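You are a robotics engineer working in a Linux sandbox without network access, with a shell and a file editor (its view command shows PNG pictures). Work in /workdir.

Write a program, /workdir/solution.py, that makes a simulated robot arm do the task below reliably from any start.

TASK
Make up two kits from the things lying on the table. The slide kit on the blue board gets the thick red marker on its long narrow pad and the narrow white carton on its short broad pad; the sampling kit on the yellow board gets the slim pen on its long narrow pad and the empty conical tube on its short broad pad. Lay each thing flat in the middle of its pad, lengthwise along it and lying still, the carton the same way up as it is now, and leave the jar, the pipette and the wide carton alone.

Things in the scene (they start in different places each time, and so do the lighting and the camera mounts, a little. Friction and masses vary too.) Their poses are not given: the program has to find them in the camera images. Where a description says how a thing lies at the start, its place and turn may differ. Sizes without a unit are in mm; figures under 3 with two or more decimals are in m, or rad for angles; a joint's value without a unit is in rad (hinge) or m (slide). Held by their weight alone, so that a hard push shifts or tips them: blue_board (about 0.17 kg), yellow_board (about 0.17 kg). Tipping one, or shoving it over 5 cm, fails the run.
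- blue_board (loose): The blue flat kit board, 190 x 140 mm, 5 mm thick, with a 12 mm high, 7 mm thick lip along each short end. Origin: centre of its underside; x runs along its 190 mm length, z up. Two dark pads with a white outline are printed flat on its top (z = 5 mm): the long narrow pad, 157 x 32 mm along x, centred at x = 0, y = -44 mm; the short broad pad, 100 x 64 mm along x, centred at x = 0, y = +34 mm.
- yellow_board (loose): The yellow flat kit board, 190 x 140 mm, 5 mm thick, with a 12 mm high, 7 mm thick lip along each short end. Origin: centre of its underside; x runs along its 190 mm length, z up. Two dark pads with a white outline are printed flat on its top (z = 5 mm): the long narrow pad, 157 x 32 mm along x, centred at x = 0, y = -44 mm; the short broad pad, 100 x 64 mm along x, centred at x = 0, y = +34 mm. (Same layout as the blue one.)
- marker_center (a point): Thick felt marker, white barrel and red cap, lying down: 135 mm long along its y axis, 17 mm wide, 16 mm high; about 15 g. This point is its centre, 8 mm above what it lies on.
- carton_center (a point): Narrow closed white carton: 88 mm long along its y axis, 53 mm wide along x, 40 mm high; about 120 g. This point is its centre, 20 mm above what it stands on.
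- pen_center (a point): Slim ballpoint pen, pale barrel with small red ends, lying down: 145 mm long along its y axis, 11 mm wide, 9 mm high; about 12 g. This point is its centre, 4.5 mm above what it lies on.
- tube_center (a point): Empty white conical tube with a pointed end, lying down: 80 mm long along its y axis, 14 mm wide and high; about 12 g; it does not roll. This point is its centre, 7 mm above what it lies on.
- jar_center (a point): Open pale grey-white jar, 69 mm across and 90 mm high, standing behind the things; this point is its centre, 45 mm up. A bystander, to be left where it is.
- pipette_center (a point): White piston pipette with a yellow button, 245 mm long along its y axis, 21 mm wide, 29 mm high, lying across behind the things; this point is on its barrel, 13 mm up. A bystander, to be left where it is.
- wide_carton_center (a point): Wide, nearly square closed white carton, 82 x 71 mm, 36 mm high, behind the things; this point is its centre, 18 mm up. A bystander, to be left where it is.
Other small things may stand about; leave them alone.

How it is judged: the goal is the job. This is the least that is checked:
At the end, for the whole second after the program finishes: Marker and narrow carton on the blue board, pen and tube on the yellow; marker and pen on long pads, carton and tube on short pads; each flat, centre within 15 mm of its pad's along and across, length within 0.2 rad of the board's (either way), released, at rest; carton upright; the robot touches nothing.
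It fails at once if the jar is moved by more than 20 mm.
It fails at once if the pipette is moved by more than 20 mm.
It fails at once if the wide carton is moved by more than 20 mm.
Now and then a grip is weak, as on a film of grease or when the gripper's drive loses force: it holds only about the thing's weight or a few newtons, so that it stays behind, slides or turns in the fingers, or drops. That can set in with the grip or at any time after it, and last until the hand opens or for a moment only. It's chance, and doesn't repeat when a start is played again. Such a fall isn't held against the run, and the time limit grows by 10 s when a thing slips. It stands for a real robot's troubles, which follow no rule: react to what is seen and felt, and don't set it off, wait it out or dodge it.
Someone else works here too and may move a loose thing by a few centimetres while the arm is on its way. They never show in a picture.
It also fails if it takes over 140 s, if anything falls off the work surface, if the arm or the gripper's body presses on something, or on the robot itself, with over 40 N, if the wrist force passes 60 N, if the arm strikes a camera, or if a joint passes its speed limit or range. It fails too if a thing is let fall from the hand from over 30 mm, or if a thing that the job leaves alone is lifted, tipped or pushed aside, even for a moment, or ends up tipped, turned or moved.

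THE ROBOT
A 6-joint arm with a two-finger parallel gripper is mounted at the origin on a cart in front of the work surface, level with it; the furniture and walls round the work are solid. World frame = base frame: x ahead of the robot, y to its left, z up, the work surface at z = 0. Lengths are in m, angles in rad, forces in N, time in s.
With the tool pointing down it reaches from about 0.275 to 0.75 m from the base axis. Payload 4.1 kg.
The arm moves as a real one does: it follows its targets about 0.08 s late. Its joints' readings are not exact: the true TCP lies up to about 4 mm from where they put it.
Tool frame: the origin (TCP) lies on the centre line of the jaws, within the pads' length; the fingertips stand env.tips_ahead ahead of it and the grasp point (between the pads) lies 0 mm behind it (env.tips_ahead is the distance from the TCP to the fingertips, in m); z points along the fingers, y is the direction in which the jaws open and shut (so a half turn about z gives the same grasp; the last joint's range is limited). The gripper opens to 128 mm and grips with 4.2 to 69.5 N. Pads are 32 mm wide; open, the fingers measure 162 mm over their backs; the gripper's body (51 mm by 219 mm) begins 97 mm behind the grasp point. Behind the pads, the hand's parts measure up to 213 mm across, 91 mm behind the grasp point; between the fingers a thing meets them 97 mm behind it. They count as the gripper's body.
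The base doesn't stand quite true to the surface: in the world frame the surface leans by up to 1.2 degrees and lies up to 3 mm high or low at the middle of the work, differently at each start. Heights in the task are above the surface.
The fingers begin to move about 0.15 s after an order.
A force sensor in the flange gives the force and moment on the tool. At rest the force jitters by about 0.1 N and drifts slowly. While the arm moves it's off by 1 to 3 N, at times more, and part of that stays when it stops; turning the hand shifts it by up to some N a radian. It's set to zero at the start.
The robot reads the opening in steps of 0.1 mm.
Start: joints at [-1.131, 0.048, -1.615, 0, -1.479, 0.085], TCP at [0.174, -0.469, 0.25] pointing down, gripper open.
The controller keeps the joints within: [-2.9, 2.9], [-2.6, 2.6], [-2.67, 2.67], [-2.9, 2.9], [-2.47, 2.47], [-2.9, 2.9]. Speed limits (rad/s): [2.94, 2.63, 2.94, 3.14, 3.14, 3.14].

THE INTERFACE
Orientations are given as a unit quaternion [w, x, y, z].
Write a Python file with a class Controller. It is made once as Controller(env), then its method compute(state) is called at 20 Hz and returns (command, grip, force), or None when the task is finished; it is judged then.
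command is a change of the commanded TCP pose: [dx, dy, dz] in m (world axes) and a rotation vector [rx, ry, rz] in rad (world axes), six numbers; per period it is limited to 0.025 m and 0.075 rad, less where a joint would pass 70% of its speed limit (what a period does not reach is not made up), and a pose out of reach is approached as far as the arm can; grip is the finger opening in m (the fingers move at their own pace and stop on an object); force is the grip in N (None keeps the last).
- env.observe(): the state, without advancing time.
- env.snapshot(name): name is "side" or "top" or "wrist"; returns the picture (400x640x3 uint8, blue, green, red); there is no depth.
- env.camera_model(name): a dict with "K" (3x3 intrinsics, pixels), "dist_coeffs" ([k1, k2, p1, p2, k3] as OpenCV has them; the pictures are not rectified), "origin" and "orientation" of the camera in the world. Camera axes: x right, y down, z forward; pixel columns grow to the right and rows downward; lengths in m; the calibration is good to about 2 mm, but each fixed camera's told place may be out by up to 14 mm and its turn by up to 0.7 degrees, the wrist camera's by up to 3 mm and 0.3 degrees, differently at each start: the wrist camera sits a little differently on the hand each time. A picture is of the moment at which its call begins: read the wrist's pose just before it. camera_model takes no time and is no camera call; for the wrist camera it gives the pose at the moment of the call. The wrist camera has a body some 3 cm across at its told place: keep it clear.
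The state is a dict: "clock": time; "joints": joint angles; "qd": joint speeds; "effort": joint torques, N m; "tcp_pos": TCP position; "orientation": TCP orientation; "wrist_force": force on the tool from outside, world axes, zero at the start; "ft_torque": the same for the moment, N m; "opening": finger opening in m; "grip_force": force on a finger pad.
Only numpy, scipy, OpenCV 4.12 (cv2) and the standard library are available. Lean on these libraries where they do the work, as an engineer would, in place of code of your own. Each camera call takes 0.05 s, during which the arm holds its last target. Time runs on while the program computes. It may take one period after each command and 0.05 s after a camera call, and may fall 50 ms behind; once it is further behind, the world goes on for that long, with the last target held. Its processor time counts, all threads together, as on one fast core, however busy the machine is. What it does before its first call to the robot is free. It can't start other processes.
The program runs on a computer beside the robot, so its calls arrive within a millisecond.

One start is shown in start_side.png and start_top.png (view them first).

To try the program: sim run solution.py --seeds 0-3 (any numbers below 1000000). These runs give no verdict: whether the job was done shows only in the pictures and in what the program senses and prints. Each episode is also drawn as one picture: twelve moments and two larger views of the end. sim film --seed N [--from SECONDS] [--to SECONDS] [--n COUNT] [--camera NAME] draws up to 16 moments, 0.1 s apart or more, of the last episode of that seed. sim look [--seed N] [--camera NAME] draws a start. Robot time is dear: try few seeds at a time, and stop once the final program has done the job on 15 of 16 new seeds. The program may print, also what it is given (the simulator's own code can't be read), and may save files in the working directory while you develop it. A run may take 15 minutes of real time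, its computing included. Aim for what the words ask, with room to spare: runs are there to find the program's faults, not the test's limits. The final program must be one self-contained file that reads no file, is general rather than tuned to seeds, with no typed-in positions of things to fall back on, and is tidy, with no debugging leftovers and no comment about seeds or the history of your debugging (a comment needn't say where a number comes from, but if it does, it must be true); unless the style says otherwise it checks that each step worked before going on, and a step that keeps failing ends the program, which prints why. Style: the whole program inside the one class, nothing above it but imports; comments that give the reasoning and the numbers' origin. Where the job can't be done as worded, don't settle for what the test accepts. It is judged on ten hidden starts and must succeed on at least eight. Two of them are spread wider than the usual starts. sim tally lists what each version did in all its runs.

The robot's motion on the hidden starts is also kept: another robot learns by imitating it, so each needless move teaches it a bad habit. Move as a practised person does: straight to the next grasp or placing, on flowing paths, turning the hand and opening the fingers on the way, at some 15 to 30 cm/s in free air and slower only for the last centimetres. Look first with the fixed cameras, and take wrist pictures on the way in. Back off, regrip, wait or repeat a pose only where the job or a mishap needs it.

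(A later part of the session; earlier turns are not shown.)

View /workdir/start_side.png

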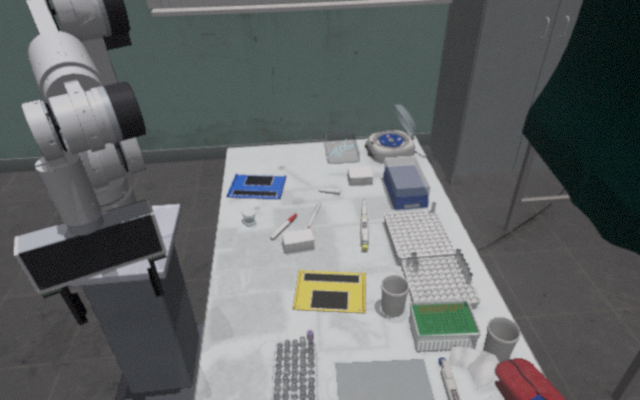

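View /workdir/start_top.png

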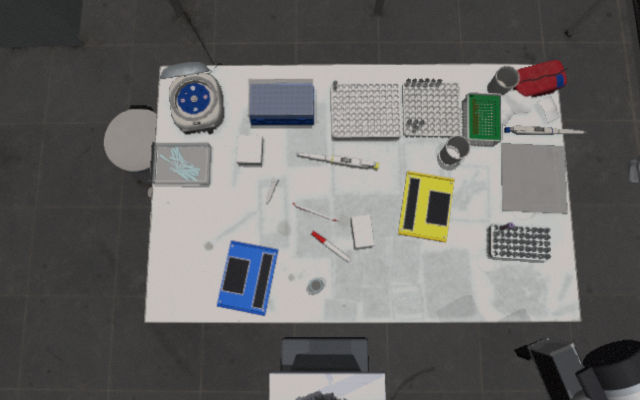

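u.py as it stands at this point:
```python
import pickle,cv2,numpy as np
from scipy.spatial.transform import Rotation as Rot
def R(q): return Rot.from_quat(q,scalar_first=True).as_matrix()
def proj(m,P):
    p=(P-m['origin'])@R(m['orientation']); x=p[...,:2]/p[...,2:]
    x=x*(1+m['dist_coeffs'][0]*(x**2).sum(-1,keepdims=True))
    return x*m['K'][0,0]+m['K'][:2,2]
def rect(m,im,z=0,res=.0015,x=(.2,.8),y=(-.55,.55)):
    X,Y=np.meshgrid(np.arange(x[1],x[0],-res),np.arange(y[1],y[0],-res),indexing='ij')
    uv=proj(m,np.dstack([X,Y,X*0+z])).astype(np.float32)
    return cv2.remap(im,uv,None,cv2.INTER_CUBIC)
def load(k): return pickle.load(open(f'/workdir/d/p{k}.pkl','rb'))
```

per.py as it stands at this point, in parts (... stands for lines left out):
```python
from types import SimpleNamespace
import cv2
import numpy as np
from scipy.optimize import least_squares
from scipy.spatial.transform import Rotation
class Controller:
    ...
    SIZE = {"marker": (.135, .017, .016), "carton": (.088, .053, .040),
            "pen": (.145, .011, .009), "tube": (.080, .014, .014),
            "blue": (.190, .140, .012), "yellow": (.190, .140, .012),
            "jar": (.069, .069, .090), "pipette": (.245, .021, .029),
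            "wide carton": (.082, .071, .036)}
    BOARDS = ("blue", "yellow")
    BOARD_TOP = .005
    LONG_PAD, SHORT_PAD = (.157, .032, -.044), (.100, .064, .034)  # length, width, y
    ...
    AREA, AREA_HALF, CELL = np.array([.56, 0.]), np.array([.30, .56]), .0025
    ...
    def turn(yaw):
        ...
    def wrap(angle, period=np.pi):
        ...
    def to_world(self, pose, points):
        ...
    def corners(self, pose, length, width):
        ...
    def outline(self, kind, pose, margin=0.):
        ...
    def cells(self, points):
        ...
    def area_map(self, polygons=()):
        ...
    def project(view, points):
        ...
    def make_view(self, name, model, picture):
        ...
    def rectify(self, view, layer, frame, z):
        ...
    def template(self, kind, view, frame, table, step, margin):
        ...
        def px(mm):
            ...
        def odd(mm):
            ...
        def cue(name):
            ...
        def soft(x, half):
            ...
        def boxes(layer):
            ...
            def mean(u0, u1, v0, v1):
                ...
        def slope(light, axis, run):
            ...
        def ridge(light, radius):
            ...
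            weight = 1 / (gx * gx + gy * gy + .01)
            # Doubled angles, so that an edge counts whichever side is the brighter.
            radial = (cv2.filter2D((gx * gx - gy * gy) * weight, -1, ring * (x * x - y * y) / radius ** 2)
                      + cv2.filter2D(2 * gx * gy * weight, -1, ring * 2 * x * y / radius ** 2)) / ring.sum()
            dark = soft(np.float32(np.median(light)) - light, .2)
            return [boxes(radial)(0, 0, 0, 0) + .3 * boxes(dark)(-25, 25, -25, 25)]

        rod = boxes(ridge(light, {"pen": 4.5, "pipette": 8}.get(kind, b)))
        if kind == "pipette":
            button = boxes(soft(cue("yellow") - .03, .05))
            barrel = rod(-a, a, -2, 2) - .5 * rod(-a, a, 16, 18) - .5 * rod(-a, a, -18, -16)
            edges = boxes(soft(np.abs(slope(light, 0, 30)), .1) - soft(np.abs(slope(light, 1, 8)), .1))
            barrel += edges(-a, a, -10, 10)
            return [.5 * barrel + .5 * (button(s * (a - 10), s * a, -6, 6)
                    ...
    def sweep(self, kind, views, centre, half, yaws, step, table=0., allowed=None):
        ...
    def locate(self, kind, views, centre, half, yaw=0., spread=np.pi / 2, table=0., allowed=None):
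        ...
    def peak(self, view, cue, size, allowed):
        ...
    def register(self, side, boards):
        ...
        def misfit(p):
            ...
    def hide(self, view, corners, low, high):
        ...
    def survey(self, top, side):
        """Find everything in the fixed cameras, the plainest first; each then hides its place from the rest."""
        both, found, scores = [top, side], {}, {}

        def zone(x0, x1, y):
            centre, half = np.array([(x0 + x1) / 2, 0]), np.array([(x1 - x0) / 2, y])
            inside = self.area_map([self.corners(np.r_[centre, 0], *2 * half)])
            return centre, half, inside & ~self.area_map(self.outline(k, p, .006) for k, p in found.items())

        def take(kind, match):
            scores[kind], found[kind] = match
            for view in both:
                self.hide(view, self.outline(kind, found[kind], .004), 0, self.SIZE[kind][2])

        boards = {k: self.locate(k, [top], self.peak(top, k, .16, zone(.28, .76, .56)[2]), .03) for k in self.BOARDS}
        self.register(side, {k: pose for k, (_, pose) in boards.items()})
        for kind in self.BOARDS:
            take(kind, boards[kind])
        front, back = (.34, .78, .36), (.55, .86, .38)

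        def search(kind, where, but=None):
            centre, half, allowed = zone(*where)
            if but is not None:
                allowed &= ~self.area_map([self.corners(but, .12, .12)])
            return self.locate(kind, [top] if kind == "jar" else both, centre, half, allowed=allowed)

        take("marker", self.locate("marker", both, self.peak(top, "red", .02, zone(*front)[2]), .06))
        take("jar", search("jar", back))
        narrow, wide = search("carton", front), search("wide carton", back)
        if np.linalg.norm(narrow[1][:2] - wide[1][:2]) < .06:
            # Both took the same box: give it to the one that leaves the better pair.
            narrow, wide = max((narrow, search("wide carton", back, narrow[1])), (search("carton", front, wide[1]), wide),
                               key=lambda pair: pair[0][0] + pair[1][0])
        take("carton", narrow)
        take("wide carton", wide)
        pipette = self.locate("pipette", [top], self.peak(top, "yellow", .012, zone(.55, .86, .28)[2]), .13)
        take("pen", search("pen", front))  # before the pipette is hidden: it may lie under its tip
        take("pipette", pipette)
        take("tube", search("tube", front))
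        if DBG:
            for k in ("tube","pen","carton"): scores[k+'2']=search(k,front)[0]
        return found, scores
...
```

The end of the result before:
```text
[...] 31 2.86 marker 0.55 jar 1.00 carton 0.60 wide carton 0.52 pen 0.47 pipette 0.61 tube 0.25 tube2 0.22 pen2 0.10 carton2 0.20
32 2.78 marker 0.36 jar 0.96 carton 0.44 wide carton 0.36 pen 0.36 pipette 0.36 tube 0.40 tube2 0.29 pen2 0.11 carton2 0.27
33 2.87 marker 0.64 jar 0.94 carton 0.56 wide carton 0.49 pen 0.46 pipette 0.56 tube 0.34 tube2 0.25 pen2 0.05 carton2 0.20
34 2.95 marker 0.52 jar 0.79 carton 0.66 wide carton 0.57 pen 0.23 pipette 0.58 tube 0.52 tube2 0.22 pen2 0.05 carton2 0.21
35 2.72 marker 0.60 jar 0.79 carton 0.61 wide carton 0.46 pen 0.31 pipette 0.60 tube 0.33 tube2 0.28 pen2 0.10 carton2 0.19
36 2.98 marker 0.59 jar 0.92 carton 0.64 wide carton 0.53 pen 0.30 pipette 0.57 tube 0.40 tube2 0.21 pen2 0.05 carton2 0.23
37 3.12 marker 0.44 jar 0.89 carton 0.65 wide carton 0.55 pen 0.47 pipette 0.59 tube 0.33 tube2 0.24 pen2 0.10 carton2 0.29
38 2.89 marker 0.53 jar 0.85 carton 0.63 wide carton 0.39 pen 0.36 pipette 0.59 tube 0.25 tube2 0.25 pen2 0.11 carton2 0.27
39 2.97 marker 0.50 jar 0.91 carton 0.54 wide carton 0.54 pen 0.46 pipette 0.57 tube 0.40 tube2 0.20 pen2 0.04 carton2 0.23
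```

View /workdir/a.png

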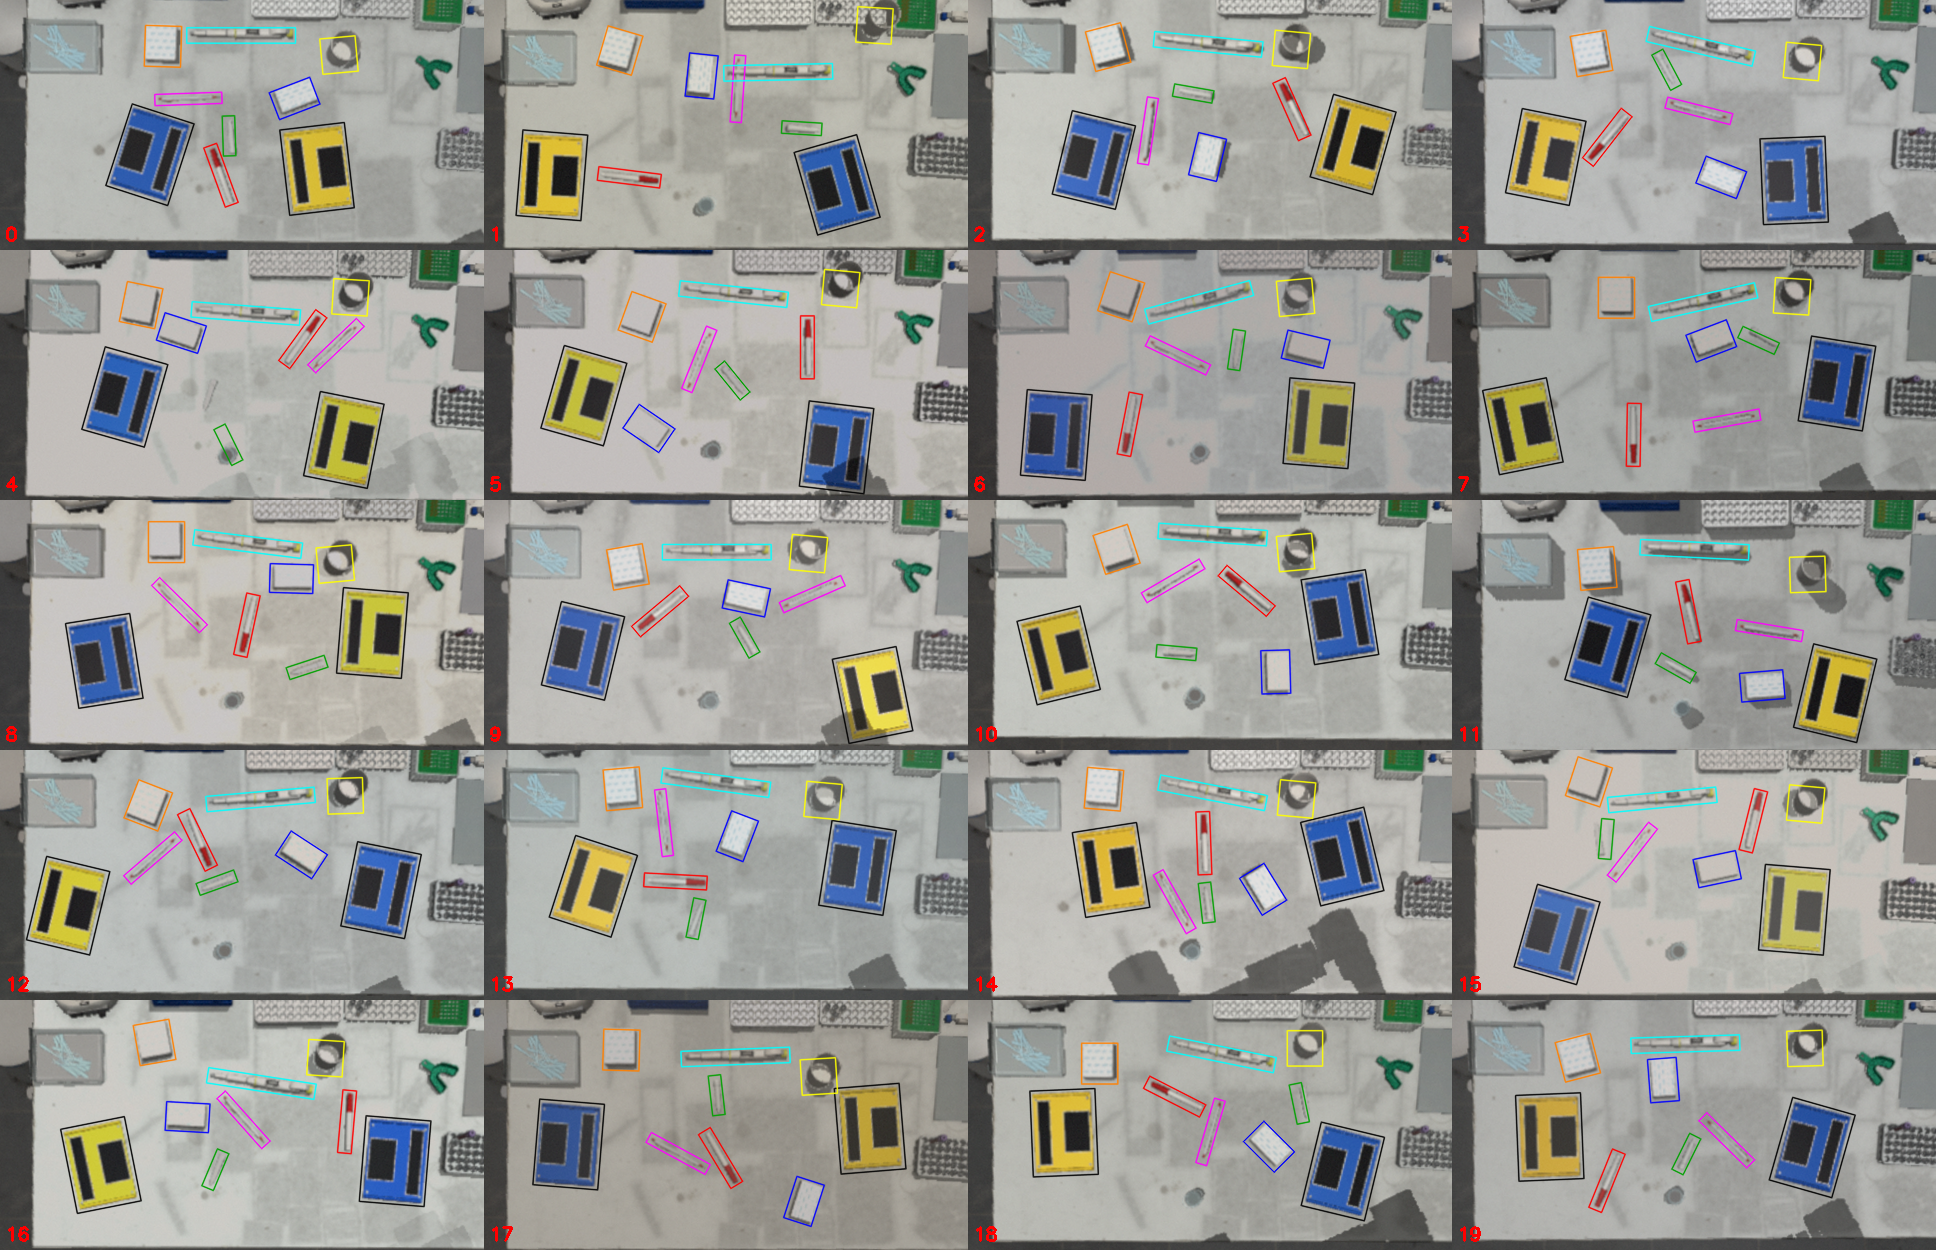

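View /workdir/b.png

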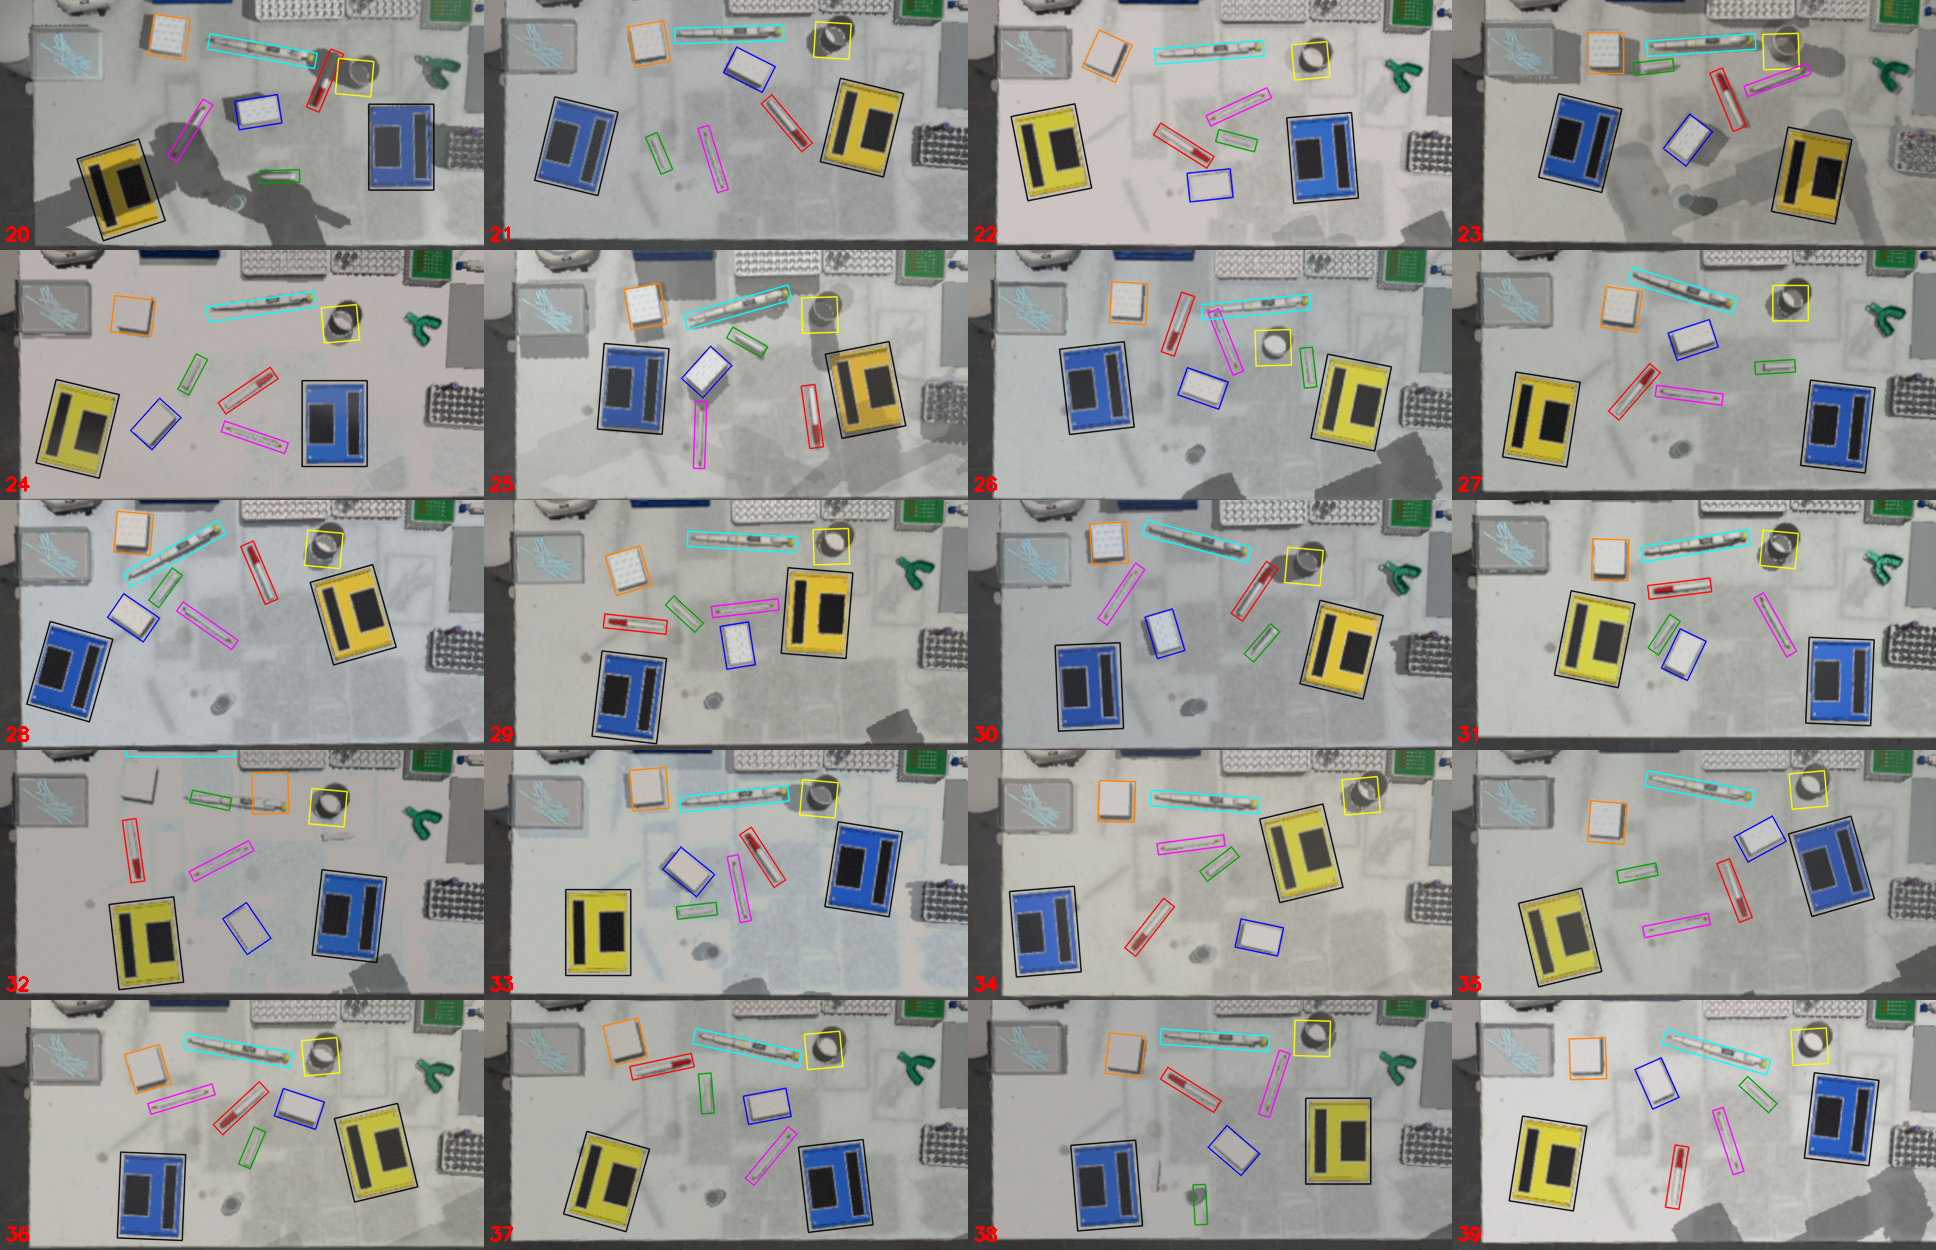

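```bash
cd /workdir; python3 - <<'E'
s=open('per.py').read()
s=s.replace('''        pipette = self.locate("pipette", [top], self.peak(top, "yellow", .012, zone(.55, .86, .28)[2]), .13)
        take("pen", search("pen", front))  # before the pipette is hidden: it may lie under its tip
        take("pipette", pipette)
''','')
s=s.replace('''        take("jar", search("jar", back))
''','''        take("jar", search("jar", back))
        pipette = self.locate("pipette", [top], self.peak(top, "yellow", .012, zone(.55, .86, .28)[2]), .13)
        take("pen", search("pen", front))  # before the pipette is hidden: it may lie under its tip
        take("pipette", pipette)
''')
s=s.replace('''        take("tube", search("tube", front))
        if DBG:
            for k in ("tube","pen","carton"): scores[k+'2']=search(k,front)[0]
''','''        if DBG: return found,zone(*front)
        take("tube", search("tube", front))
''')
open('per.py','w').write(s)
E
cat > t2.py <<'E'
from u import *
from per import Controller
from multiprocessing import Pool
cv2.setNumThreads(1)
F=pickle.load(open('found.pkl','rb'))
fix={4:(211,394-250),38:(1158-968,1175-1000),32:(338,836-750),23:(1662-1452,68)}
def one(k):
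    c=Controller.__new__(Controller); c.undistort={}
    d=load(k)
    V=[c.make_view(n,d[n][0],d[n][1][0]) for n in('top','side')]
    f,z=c.survey(*V)
    p=F[k]['tube']
    if k in fix: p=c.locate('tube',V,np.array([.87-fix[k][1]*.0024,.58-fix[k][0]*.0024]),.004)[1]
    ax=c.turn(p[2]); fr=np.column_stack([ax*.0006,p[:2]-ax@[.07,.03]]),(233,100)
    im=np.hstack([np.exp(c.rectify(v,v.cues['light'],fr,.007)) for v in V]); im=(im-40)/3
    im=np.clip((im-np.median(im))*2.5+150,0,255).astype(np.uint8); cv2.putText(im,str(k),(2,14),0,.5,0)
    return im,(V,f,z,p)
r=Pool(4).map(one,range(40))
for x in r:
    for v in x[1][0]: v.cues={'light':v.cues['light']}
pickle.dump([x[1] for x in r],open('tubes.pkl','wb'))
ims=[x[0] for x in r]
cv2.imwrite('a.png',np.vstack([np.hstack(ims[i*4:i*4+4]) for i in range(10)]))
E
export OMP_NUM_THREADS=1 OPENBLAS_NUM_THREADS=1; python3 t2.py
```

View /workdir/a.png

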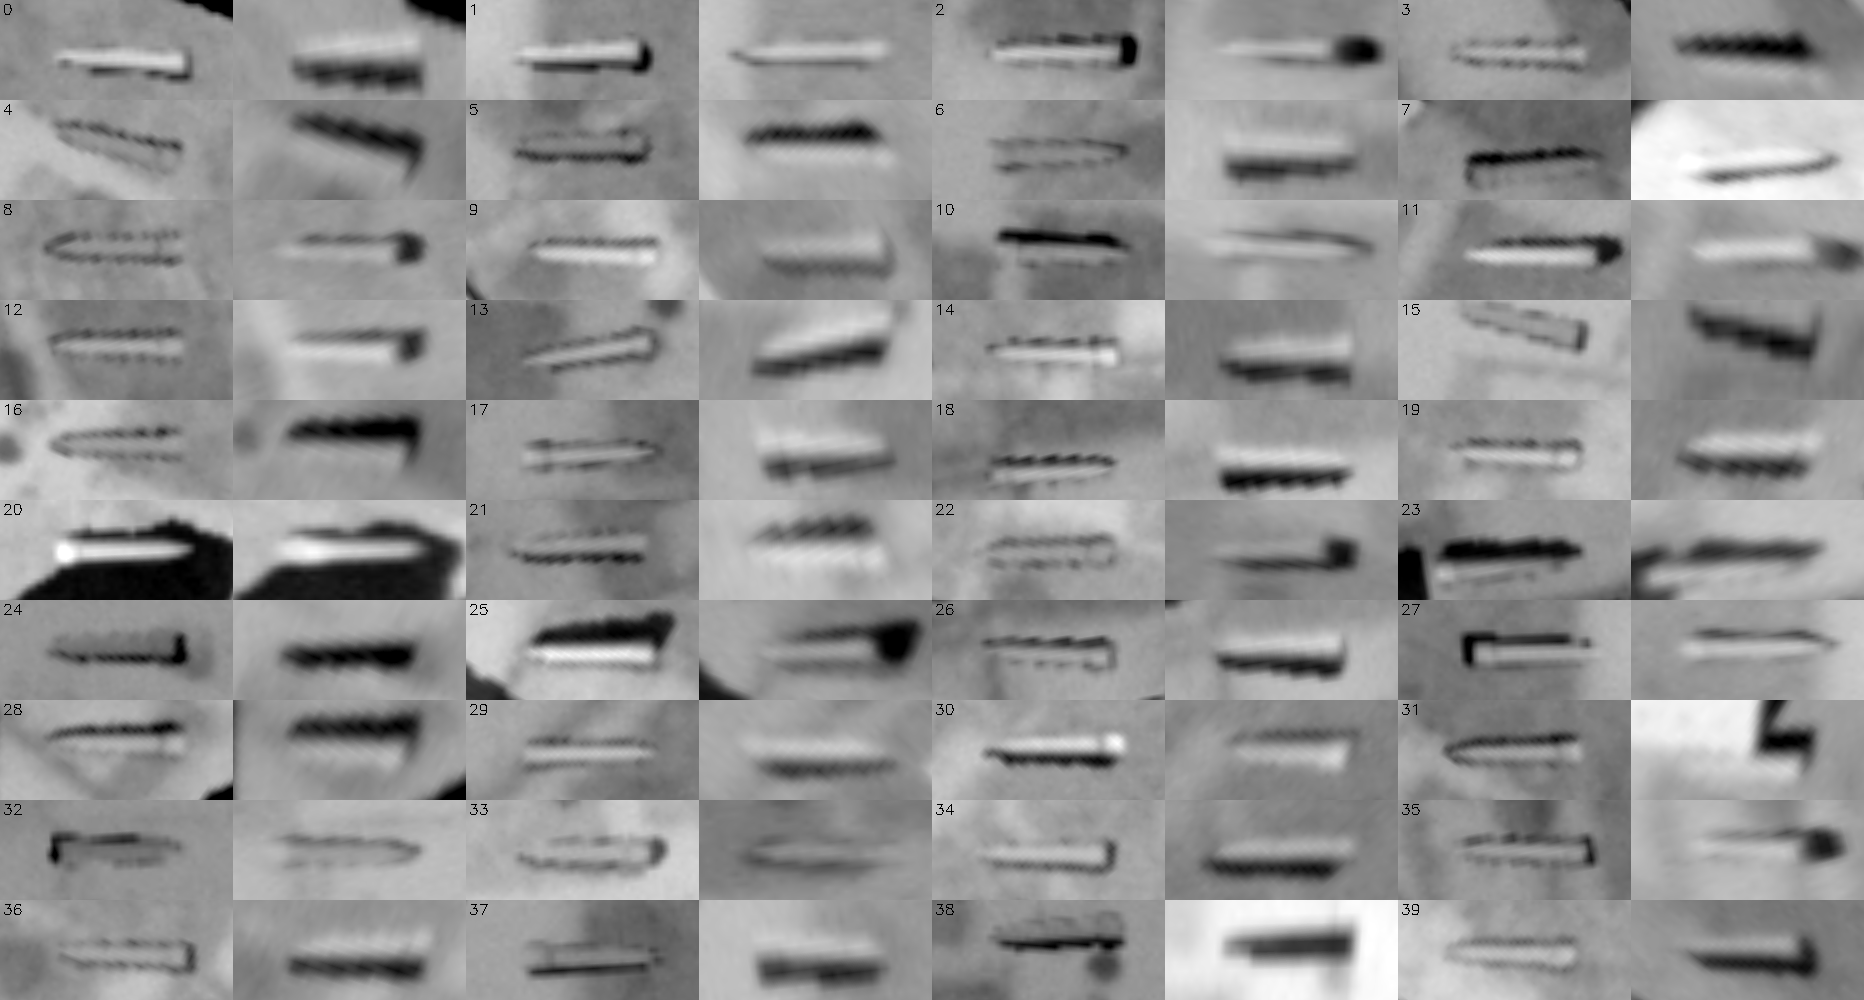

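```bash
cd /workdir; python3 - <<'E'
s=open('per.py').read()
s=s.replace('''        rod = boxes(ridge(light, {''','''        if kind == "tube" and not view.wrist:
            # From afar one rim is often lost in the white: look for a short streak of fine lines.
            def fine(run, across):
                line = cv2.blur(light, run)
                return soft(np.abs(line - cv2.blur(line, across)) - P[0], P[1])
            streak = boxes(fine((odd(P[2]), 1), (1, odd(P[3]))) - P[4] * fine((1, odd(P[2])), (odd(P[3]), 1)))
            thirds = [streak(u - 11, u + 11, -8, 8) for u in (-23, 0, 23)]
            beyond = np.maximum(streak(a + 8, a + 24, -8, 8), streak(-a - 24, -a - 8, -8, 8)).clip(0)
            beside = (streak(-a, a, 15, 22) + streak(-a, a, -22, -15)).clip(0)
            return [np.mean(thirds, 0) + P[5]*np.min(thirds, 0) - P[6] * beyond - P[7] * beside]

        rod = boxes(ridge(light, {''')
s+="P=[.003,.02,15,10,.7,1,.7,.3]\n"
open('per.py','w').write(s)
E
cat > t3.py <<'E'
from u import *
import per,sys
from multiprocessing import Pool
cv2.setNumThreads(1)
T=pickle.load(open('tubes.pkl','rb'))
c=per.Controller.__new__(per.Controller)
def one(a):
    k,P=a; per.P[:]=P
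    V,f,(ce,h,al),p=T[k]
    s,q=c.locate('tube',V,p[:2],.012)
    s2,q2=c.locate('tube',V,ce,h,allowed=al&~c.area_map([c.corners(p,.13,.06)]))
    return s,s2,*q2[:2]
P0=list(per.P)
with Pool(4) as pool:
  for ch in eval(sys.argv[1]):
    P=list(P0)
    for i,v in ch.items(): P[i]=v
    r=np.array(pool.map(one,[(k,P) for k in range(40)])); m=(r[:,0]-r[:,1])/r[:,0]; o=np.argsort(m)[:5]
    print(ch,m.mean().round(2),[(int(i),round(float(m[i]),2),r[i,2:].round(2).tolist()) for i in o],r[:,0].min().round(2),r[:,1].max().round(2))
E
export OMP_NUM_THREADS=1 OPENBLAS_NUM_THREADS=1; python3 t3.py "[{},{1:.01},{1:.04},{2:25},{3:15},{4:1},{5:2},{6:1.2},{7:.7},{0:.006}]"
```

```text
{} 0.29 [(31, -0.43, [0.67, 0.2]), (14, -0.32, [0.47, -0.28]), (11, -0.14, [0.64, 0.21]), (2, -0.04, [0.48, -0.04]), (19, 0.0, [0.37, -0.31])] 0.37 0.79
{1: 0.01} 0.29 [(31, -0.47, [0.68, 0.2]), (11, -0.12, [0.64, 0.21]), (14, -0.12, [0.48, -0.3]), (2, 0.0, [0.48, -0.04]), (23, 0.04, [0.76, -0.3])] 0.45 0.89
{1: 0.04} 0.28 [(14, -0.52, [0.47, -0.28]), (31, -0.36, [0.67, 0.2]), (11, -0.17, [0.37, -0.19]), (19, -0.1, [0.38, -0.31]), (2, -0.09, [0.48, -0.04])] 0.28 0.64
{2: 25} 0.28 [(14, -0.34, [0.47, -0.28]), (31, -0.26, [0.76, 0.35]), (11, -0.2, [0.37, -0.19]), (2, -0.13, [0.48, -0.04]), (19, -0.05, [0.37, -0.31])] 0.37 0.84
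{3: 15} 0.17 [(31, -0.81, [0.67, 0.2]), (11, -0.23, [0.37, -0.19]), (2, -0.18, [0.48, -0.04]), (14, -0.16, [0.48, -0.3]), (19, -0.11, [0.38, -0.31])] 0.42 0.99
{4: 1} 0.31 [(31, -0.35, [0.67, 0.2]), (14, -0.28, [0.47, -0.28]), (11, -0.04, [0.37, -0.19]), (35, 0.02, [0.74, 0.34]), (19, 0.03, [0.38, -0.31])] 0.36 0.73
{5: 2} 0.27 [(31, -0.47, [0.68, 0.2]), (14, -0.32, [0.47, -0.28]), (11, -0.09, [0.37, -0.19]), (2, -0.03, [0.48, -0.04]), (19, -0.0, [0.37, -0.31])] 0.53 1.22
{6: 1.2} 0.32 [(31, -0.46, [0.67, 0.2]), (11, -0.38, [0.64, 0.21]), (14, -0.28, [0.48, -0.3]), (2, -0.05, [0.48, -0.04]), (23, 0.06, [0.76, -0.3])] 0.37 0.74
{7: 0.7} 0.25 [(31, -0.5, [0.67, 0.2]), (14, -0.47, [0.47, -0.28]), (11, -0.17, [0.64, 0.21]), (19, -0.1, [0.37, -0.31]), (2, -0.03, [0.48, -0.04])] 0.36 0.79
{0: 0.006} 0.3 [(14, -0.42, [0.47, -0.28]), (31, -0.36, [0.67, 0.2]), (11, -0.16, [0.64, 0.21]), (2, -0.06, [0.48, -0.04]), (19, -0.05, [0.38, -0.31])] 0.37 0.83
```

```bash
cd /workdir; python3 - <<'E'
s=open('per.py').read()
a=s.index('        if kind == "tube" and not view.wrist:'); b=s.index('        rod = boxes(ridge(light, {')
s=s[:a]+'''        if kind == "tube" and not view.wrist:
            # From afar one rim is often lost in the white: look for a short streak of fine lines.
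            def fine(run, across):
                line = cv2.blur(light, run)
                return soft(np.abs(line - cv2.blur(line, across)) - .003, .02)
            along, cross = fine((odd(15), 1), (1, odd(10))), fine((1, odd(15)), (odd(10), 1))
            streak = boxes(along - cross); busy=boxes(along+cross); al=boxes(along); cr=boxes(cross)
            thirds = [streak(u - 11, u + 11, -8, 8) for u in (-23, 0, 23)]
            rod=boxes(ridge(light,b)); med=np.float32(np.median(light[::4,::4])); lum=boxes(light-med)
            F=[np.mean(thirds, 0),np.min(thirds, 0),
               np.maximum(streak(a + 8, a + 24, -8, 8), streak(-a - 24, -a - 8, -8, 8)).clip(0),
               (busy(-a, a, 15, 22) + busy(-a, a, -22, -15))/2,
               (busy(a + 10, a + 24, -16, 16)+ busy(-a - 24, -a - 10, -16, 16))/2,
               rod(-34,34,-1,1),np.minimum(rod(-34,0,-1,1),rod(0,34,-1,1)),
               soft(np.abs(lum(-a,a,15,22)-lum(-a,a,-22,-15)),.15),
               soft(-lum(-a,a,-3,3),.2),cr(-25,25,-8,8),
               np.minimum(al(-34,34,3,9),al(-34,34,-9,-3)),
               soft(np.abs(lum(-34,-4,-8,8)-lum(4,34,-8,8)),.1),
               boxes(np.ones_like(light))(-a,a,-9,9)]
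            if RAW: RAW.append(np.array(F))
            return [np.tensordot(P[int(view.origin[2]<1.15)],F,1)]

'''+s[b:]
s=s.replace("P=[.003,.02,15,10,.7,1,.7,.3]","RAW=[];P=np.array([[1,1,-.7,-.3,0,1,0,-.5,0,0,0,0,0.]]*2)")
open('per.py','w').write(s)
E
cat > t3.py <<'E'
from u import *
import per,sys
from multiprocessing import Pool
from scipy.optimize import minimize
from scipy.special import logsumexp
cv2.setNumThreads(1)
T=pickle.load(open('tubes.pkl','rb'))
c=per.Controller.__new__(per.Controller)
def one(k):
    V,f,(ce,h,al),p=T[k]; pos=[];neg=[];st=.0025
    for yaw in np.arange(21)*np.pi/21:
        per.RAW[:]=[0]; c.sweep('tube',V,ce,h,[yaw],st)
        F=np.concatenate(per.RAW[1:]); r,cl=F.shape[1:]
        U=np.dstack(np.meshgrid(np.arange(cl)-cl//2,np.arange(r)-r//2))*st@c.turn(yaw).T+ce
        ij=c.cells(U).round().astype(int); ok=al[ij[...,1].clip(0,al.shape[0]-1),ij[...,0].clip(0,al.shape[1]-1)]>0
        d=np.abs((U-p[:2])@c.turn(p[2]))
        if abs(c.wrap(yaw-p[2]))<.25: pos.append(F[:,(d[...,0]<.008)&(d[...,1]<.008)].T)
        m=ok&((d[...,0]>.05)|(d[...,1]>.03))&(F[0]+F[13]+F[5]+F[18]>.12)
        neg.append(F[:,m].T)
    neg=np.vstack(neg); 
    return np.vstack(pos),neg[np.random.permutation(len(neg))[:30000]]
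D=Pool(4).map(one,range(40))
def fit(idx,A,lam=.02,l1=0.):
    def L(w):
        l=lam*(w**2).sum()/2+l1*np.sqrt(w*w+1e-3).sum();g=lam*w+l1*w/np.sqrt(w*w+1e-3); W=(A@w).astype(np.float32)
        for k in idx:
            P,N=D[k]; sp=P@W; sn=N@W; a=logsumexp(sp);b=logsumexp(sn)
            l+=np.logaddexp(0,b-a); g=g+A.T@(np.exp(sn-b)@N-np.exp(sp-a)@P)/(1+np.exp(a-b))
        return l,g
    return A@minimize(L,np.zeros(A.shape[1]),jac=True,method='L-BFGS-B',options=dict(maxiter=60)).x
mar=lambda w,k:(D[k][0]@w).max()-(D[k][1]@w).max()
I=np.eye(13);sh=np.vstack([I,I])
for nm,A in (('sep',np.eye(26)),('shared',sh),('few',sh[:,[0,1,2,3,4,5,7,8,9,11]])):
    w=fit(range(40),A,.01,.05); print(nm,w.reshape(2,13).round(1)); print(np.sort([mar(w,k) for k in range(40)]).round(1)[[0,1,2,3,4,20]], np.min([(D[k][0]@w).max() for k in range(40)]))
    cv=[]
    for f in range(4):
        w=fit([k for k in range(40) if k%4!=f],A,.01,.05); cv+=[(round(mar(w,k),1),k) for k in range(f,40,4)]
    print('cv',[(float(a),b) for a,b in sorted(cv)[:6]])
E
export OMP_NUM_THREADS=1 OPENBLAS_NUM_THREADS=1; time python3 t3.py
```

```text
sep [[ 3.7  3.2 -1.9  0.  -2.9  5.1  3.3 -3.1 -0.5  0.   5.5 -2.2  0.1]
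 [ 7.   5.7 -0.   0.4 -0.   1.7  0.5 -1.8  0.   0.   6.7  3.5  0.1]]
[4.  4.4 4.9 5.1 5.2 8.5] 9.579361182134523
cv [(2.0, 35), (3.2, 7), (4.1, 2), (4.1, 31), (4.3, 15), (4.8, 24)]
shared [[ 5.4  4.3 -2.2  0.6 -3.   5.6  3.7 -3.3 -0.1  0.1  8.   0.4  0.3]
 [ 5.4  4.3 -2.2  0.6 -3.   5.6  3.7 -3.3 -0.1  0.1  8.   0.4  0.3]]
[ 3.7  4.6  5.9  6.   6.2 10.1] 9.858342070571657
cv [(1.6, 35), (2.9, 15), (4.3, 31), (5.2, 7), (5.9, 24), (6.0, 2)]
few [[ 9.4  7.7 -2.7  1.9 -3.4  8.6  0.  -3.4 -0.4  0.6  0.   1.1  0. ]
 [ 9.4  7.7 -2.7  1.9 -3.4  8.6  0.  -3.4 -0.4  0.6  0.   1.1  0. ]]
[2.8 4.6 5.1 5.1 5.2 9.8] 10.517747880005038
cv [(1.3, 35), (3.0, 31), (3.7, 15), (4.5, 2), (4.8, 24), (5.3, 4)]

real	0m46.707s
user	1m4.637s
sys	0m1.916s
```

```bash
cd /workdir; cat > t4.py <<'E'
from u import *
import per
from scipy.ndimage import map_coordinates
c=per.Controller.__new__(per.Controller); c.undistort={}
def tips(v):
    L=np.exp(v.cues['light']); out=[]
    for u,s in ((135,1),(428,-1)):
        col=L[212:245,u-3:u+4].mean(1); g=np.maximum(col[:-1]-col[1:],0); i=np.argmax(np.log(col[:-2]/col[2:])); w=g[max(i-1,0):i+3]
        top=212.5+max(i-1,0)+w@np.arange(len(w))/w.sum()
        rows=top+np.arange(5,48.); cols=u+s*np.arange(-4,36.)
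        S=map_coordinates(L,np.meshgrid(rows,cols,indexing='ij'),order=1)
        dark=S[:,:3].mean(1); e=[]
        for r,dk in zip(S,dark):
            j=np.argmax(r>dk*1.15+25); j=min(max(j,3),len(r)-4); e.append(j+2.5-np.clip((r[j-2:j+3]-dk)/(r[j+2]-dk),0,1).sum())
        out.append((top,cols[0]+s*np.array(e)))
    return out
A=[]
for k in range(40):
    d=load(k); v=c.make_view('wrist',d['wrist'][0],d['wrist'][1][0]); (t0,e0),(t1,e1)=tips(v)
    A.append([t0,t1,np.median(e0+e1)/2,np.mean(e1-e0),d['st']['opening']*1e3]); 
    if k<3: print((e1-e0).round(0))
A=np.array(A); np.set_printoptions(suppress=True,linewidth=150); print(A.round(2),A.mean(0),A.std(0))
d=pickle.load(open('d/w0.pkl','rb')); x=[x for x in d if x[0]=='wrist'][5]
v=c.make_view('wrist',x[1],x[2]); s,p=c.locate('yellow',[v],np.array([.49,.42]),.05); print(s,p)
ax=c.turn(p[2]); fr=np.column_stack([ax*.0002,p[:2]-ax@[.11,.08]]),(1100,800)
for z in (.008,):
    im=np.exp(c.rectify(v,v.cues['light'],fr,z)); cv2.imwrite('a.png',(im/3).astype(np.uint8))
E
python3 t4.py
```

View /workdir/a.png

```text
[269. 268. 268. 270. 270. 272. 272. 274. 275. 276. 276. 278. 278. 280.
 281. 281. 283. 283. 284. 285. 286. 286. 287. 287. 287. 286. 285. 284.
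 284. 282. 281. 279. 278. 277. 275. 273. 272. 271. 269. 268. 266. 265.
 264.]
[268. 268. 268. 268. 270. 270. 271. 272. 273. 274. 275. 277. 278. 279.
 280. 281. 281. 283. 284. 285. 286. 287. 287. 288. 288. 287. 285. 285.
 283. 282. 281. 279. 277. 276. 275. 273. 273. 271. 269. 268. 266. 264.
 263.]
[267. 267. 266. 267. 268. 269. 270. 271. 272. 273. 274. 275. 276. 277.
 279. 279. 281. 282. 283. 284. 284. 285. 286. 286. 286. 286. 284. 283.
 282. 281. 279. 278. 277. 275. 274. 272. 270. 269. 268. 267. 265. 263.
 261.]
[[232.3  231.57 286.73 277.13 128.47]
 [230.78 230.49 281.26 276.7  128.47]
 [231.37 231.53 286.98 275.29 128.47]
 [228.67 228.61 285.22 278.53 128.47]
 [225.51 224.53 285.89 273.85 128.47]
 [221.6  222.54 287.43 275.59 128.47]
 [229.72 229.57 286.99 279.42 128.47]
 [229.28 228.57 284.15 277.72 128.47]
 [229.37 229.64 283.99 277.28 128.47]
 [230.41 229.56 281.74 274.09 128.47]
 [226.82 227.58 288.16 276.99 128.47]
 [230.5  231.54 288.28 274.4  128.47]
 [227.28 227.62 284.55 279.63 128.47]
 [226.85 228.53 288.89 277.22 128.47]
 [230.64 230.44 286.46 276.81 128.47]
 [228.6  228.46 279.59 279.12 128.47]
 [231.71 232.43 284.66 277.96 128.47]
 [224.78 225.61 284.54 280.03 128.47]
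 [232.31 232.54 286.27 278.61 128.47]
 [227.9  229.36 282.52 276.55 128.47]
 [228.67 228.51 285.51 278.   128.47]
 [226.31 226.59 286.14 277.86 128.47]
 [229.34 228.58 286.75 274.96 128.47]
 [230.75 231.5  286.19 279.57 128.47]
 [222.72 221.55 280.6  276.58 128.47]
 [230.65 229.62 281.49 276.79 128.47]
 [232.58 233.56 283.99 276.91 128.47]
 [224.49 226.6  289.68 274.84 128.47]
 [223.7  223.55 283.29 275.85 128.47]
 [232.6  231.54 285.86 278.01 128.47]
 [229.63 229.52 285.44 274.67 128.47]
 [222.44 225.64 290.04 276.33 128.47]
 [227.51 228.64 284.3  278.63 128.47]
 [221.33 222.56 285.31 277.28 128.47]
 [231.69 231.62 283.7  276.61 128.47]
 [230.47 229.59 286.8  273.62 128.47]
 [224.6  225.58 287.25 279.32 128.47]
 [227.46 227.59 284.73 273.95 128.47]
 [230.55 231.48 286.63 276.87 128.47]
 [225.61 225.58 288.13 276.84 128.47]] [228.23752392 228.5030894  285.40414504 276.91009875 128.466     ] [3.15248758 2.91643754 2.37627943 1.71453185 0.        ]
0.8339970241336163 [0.45731326 0.40382738 3.06159265]
```

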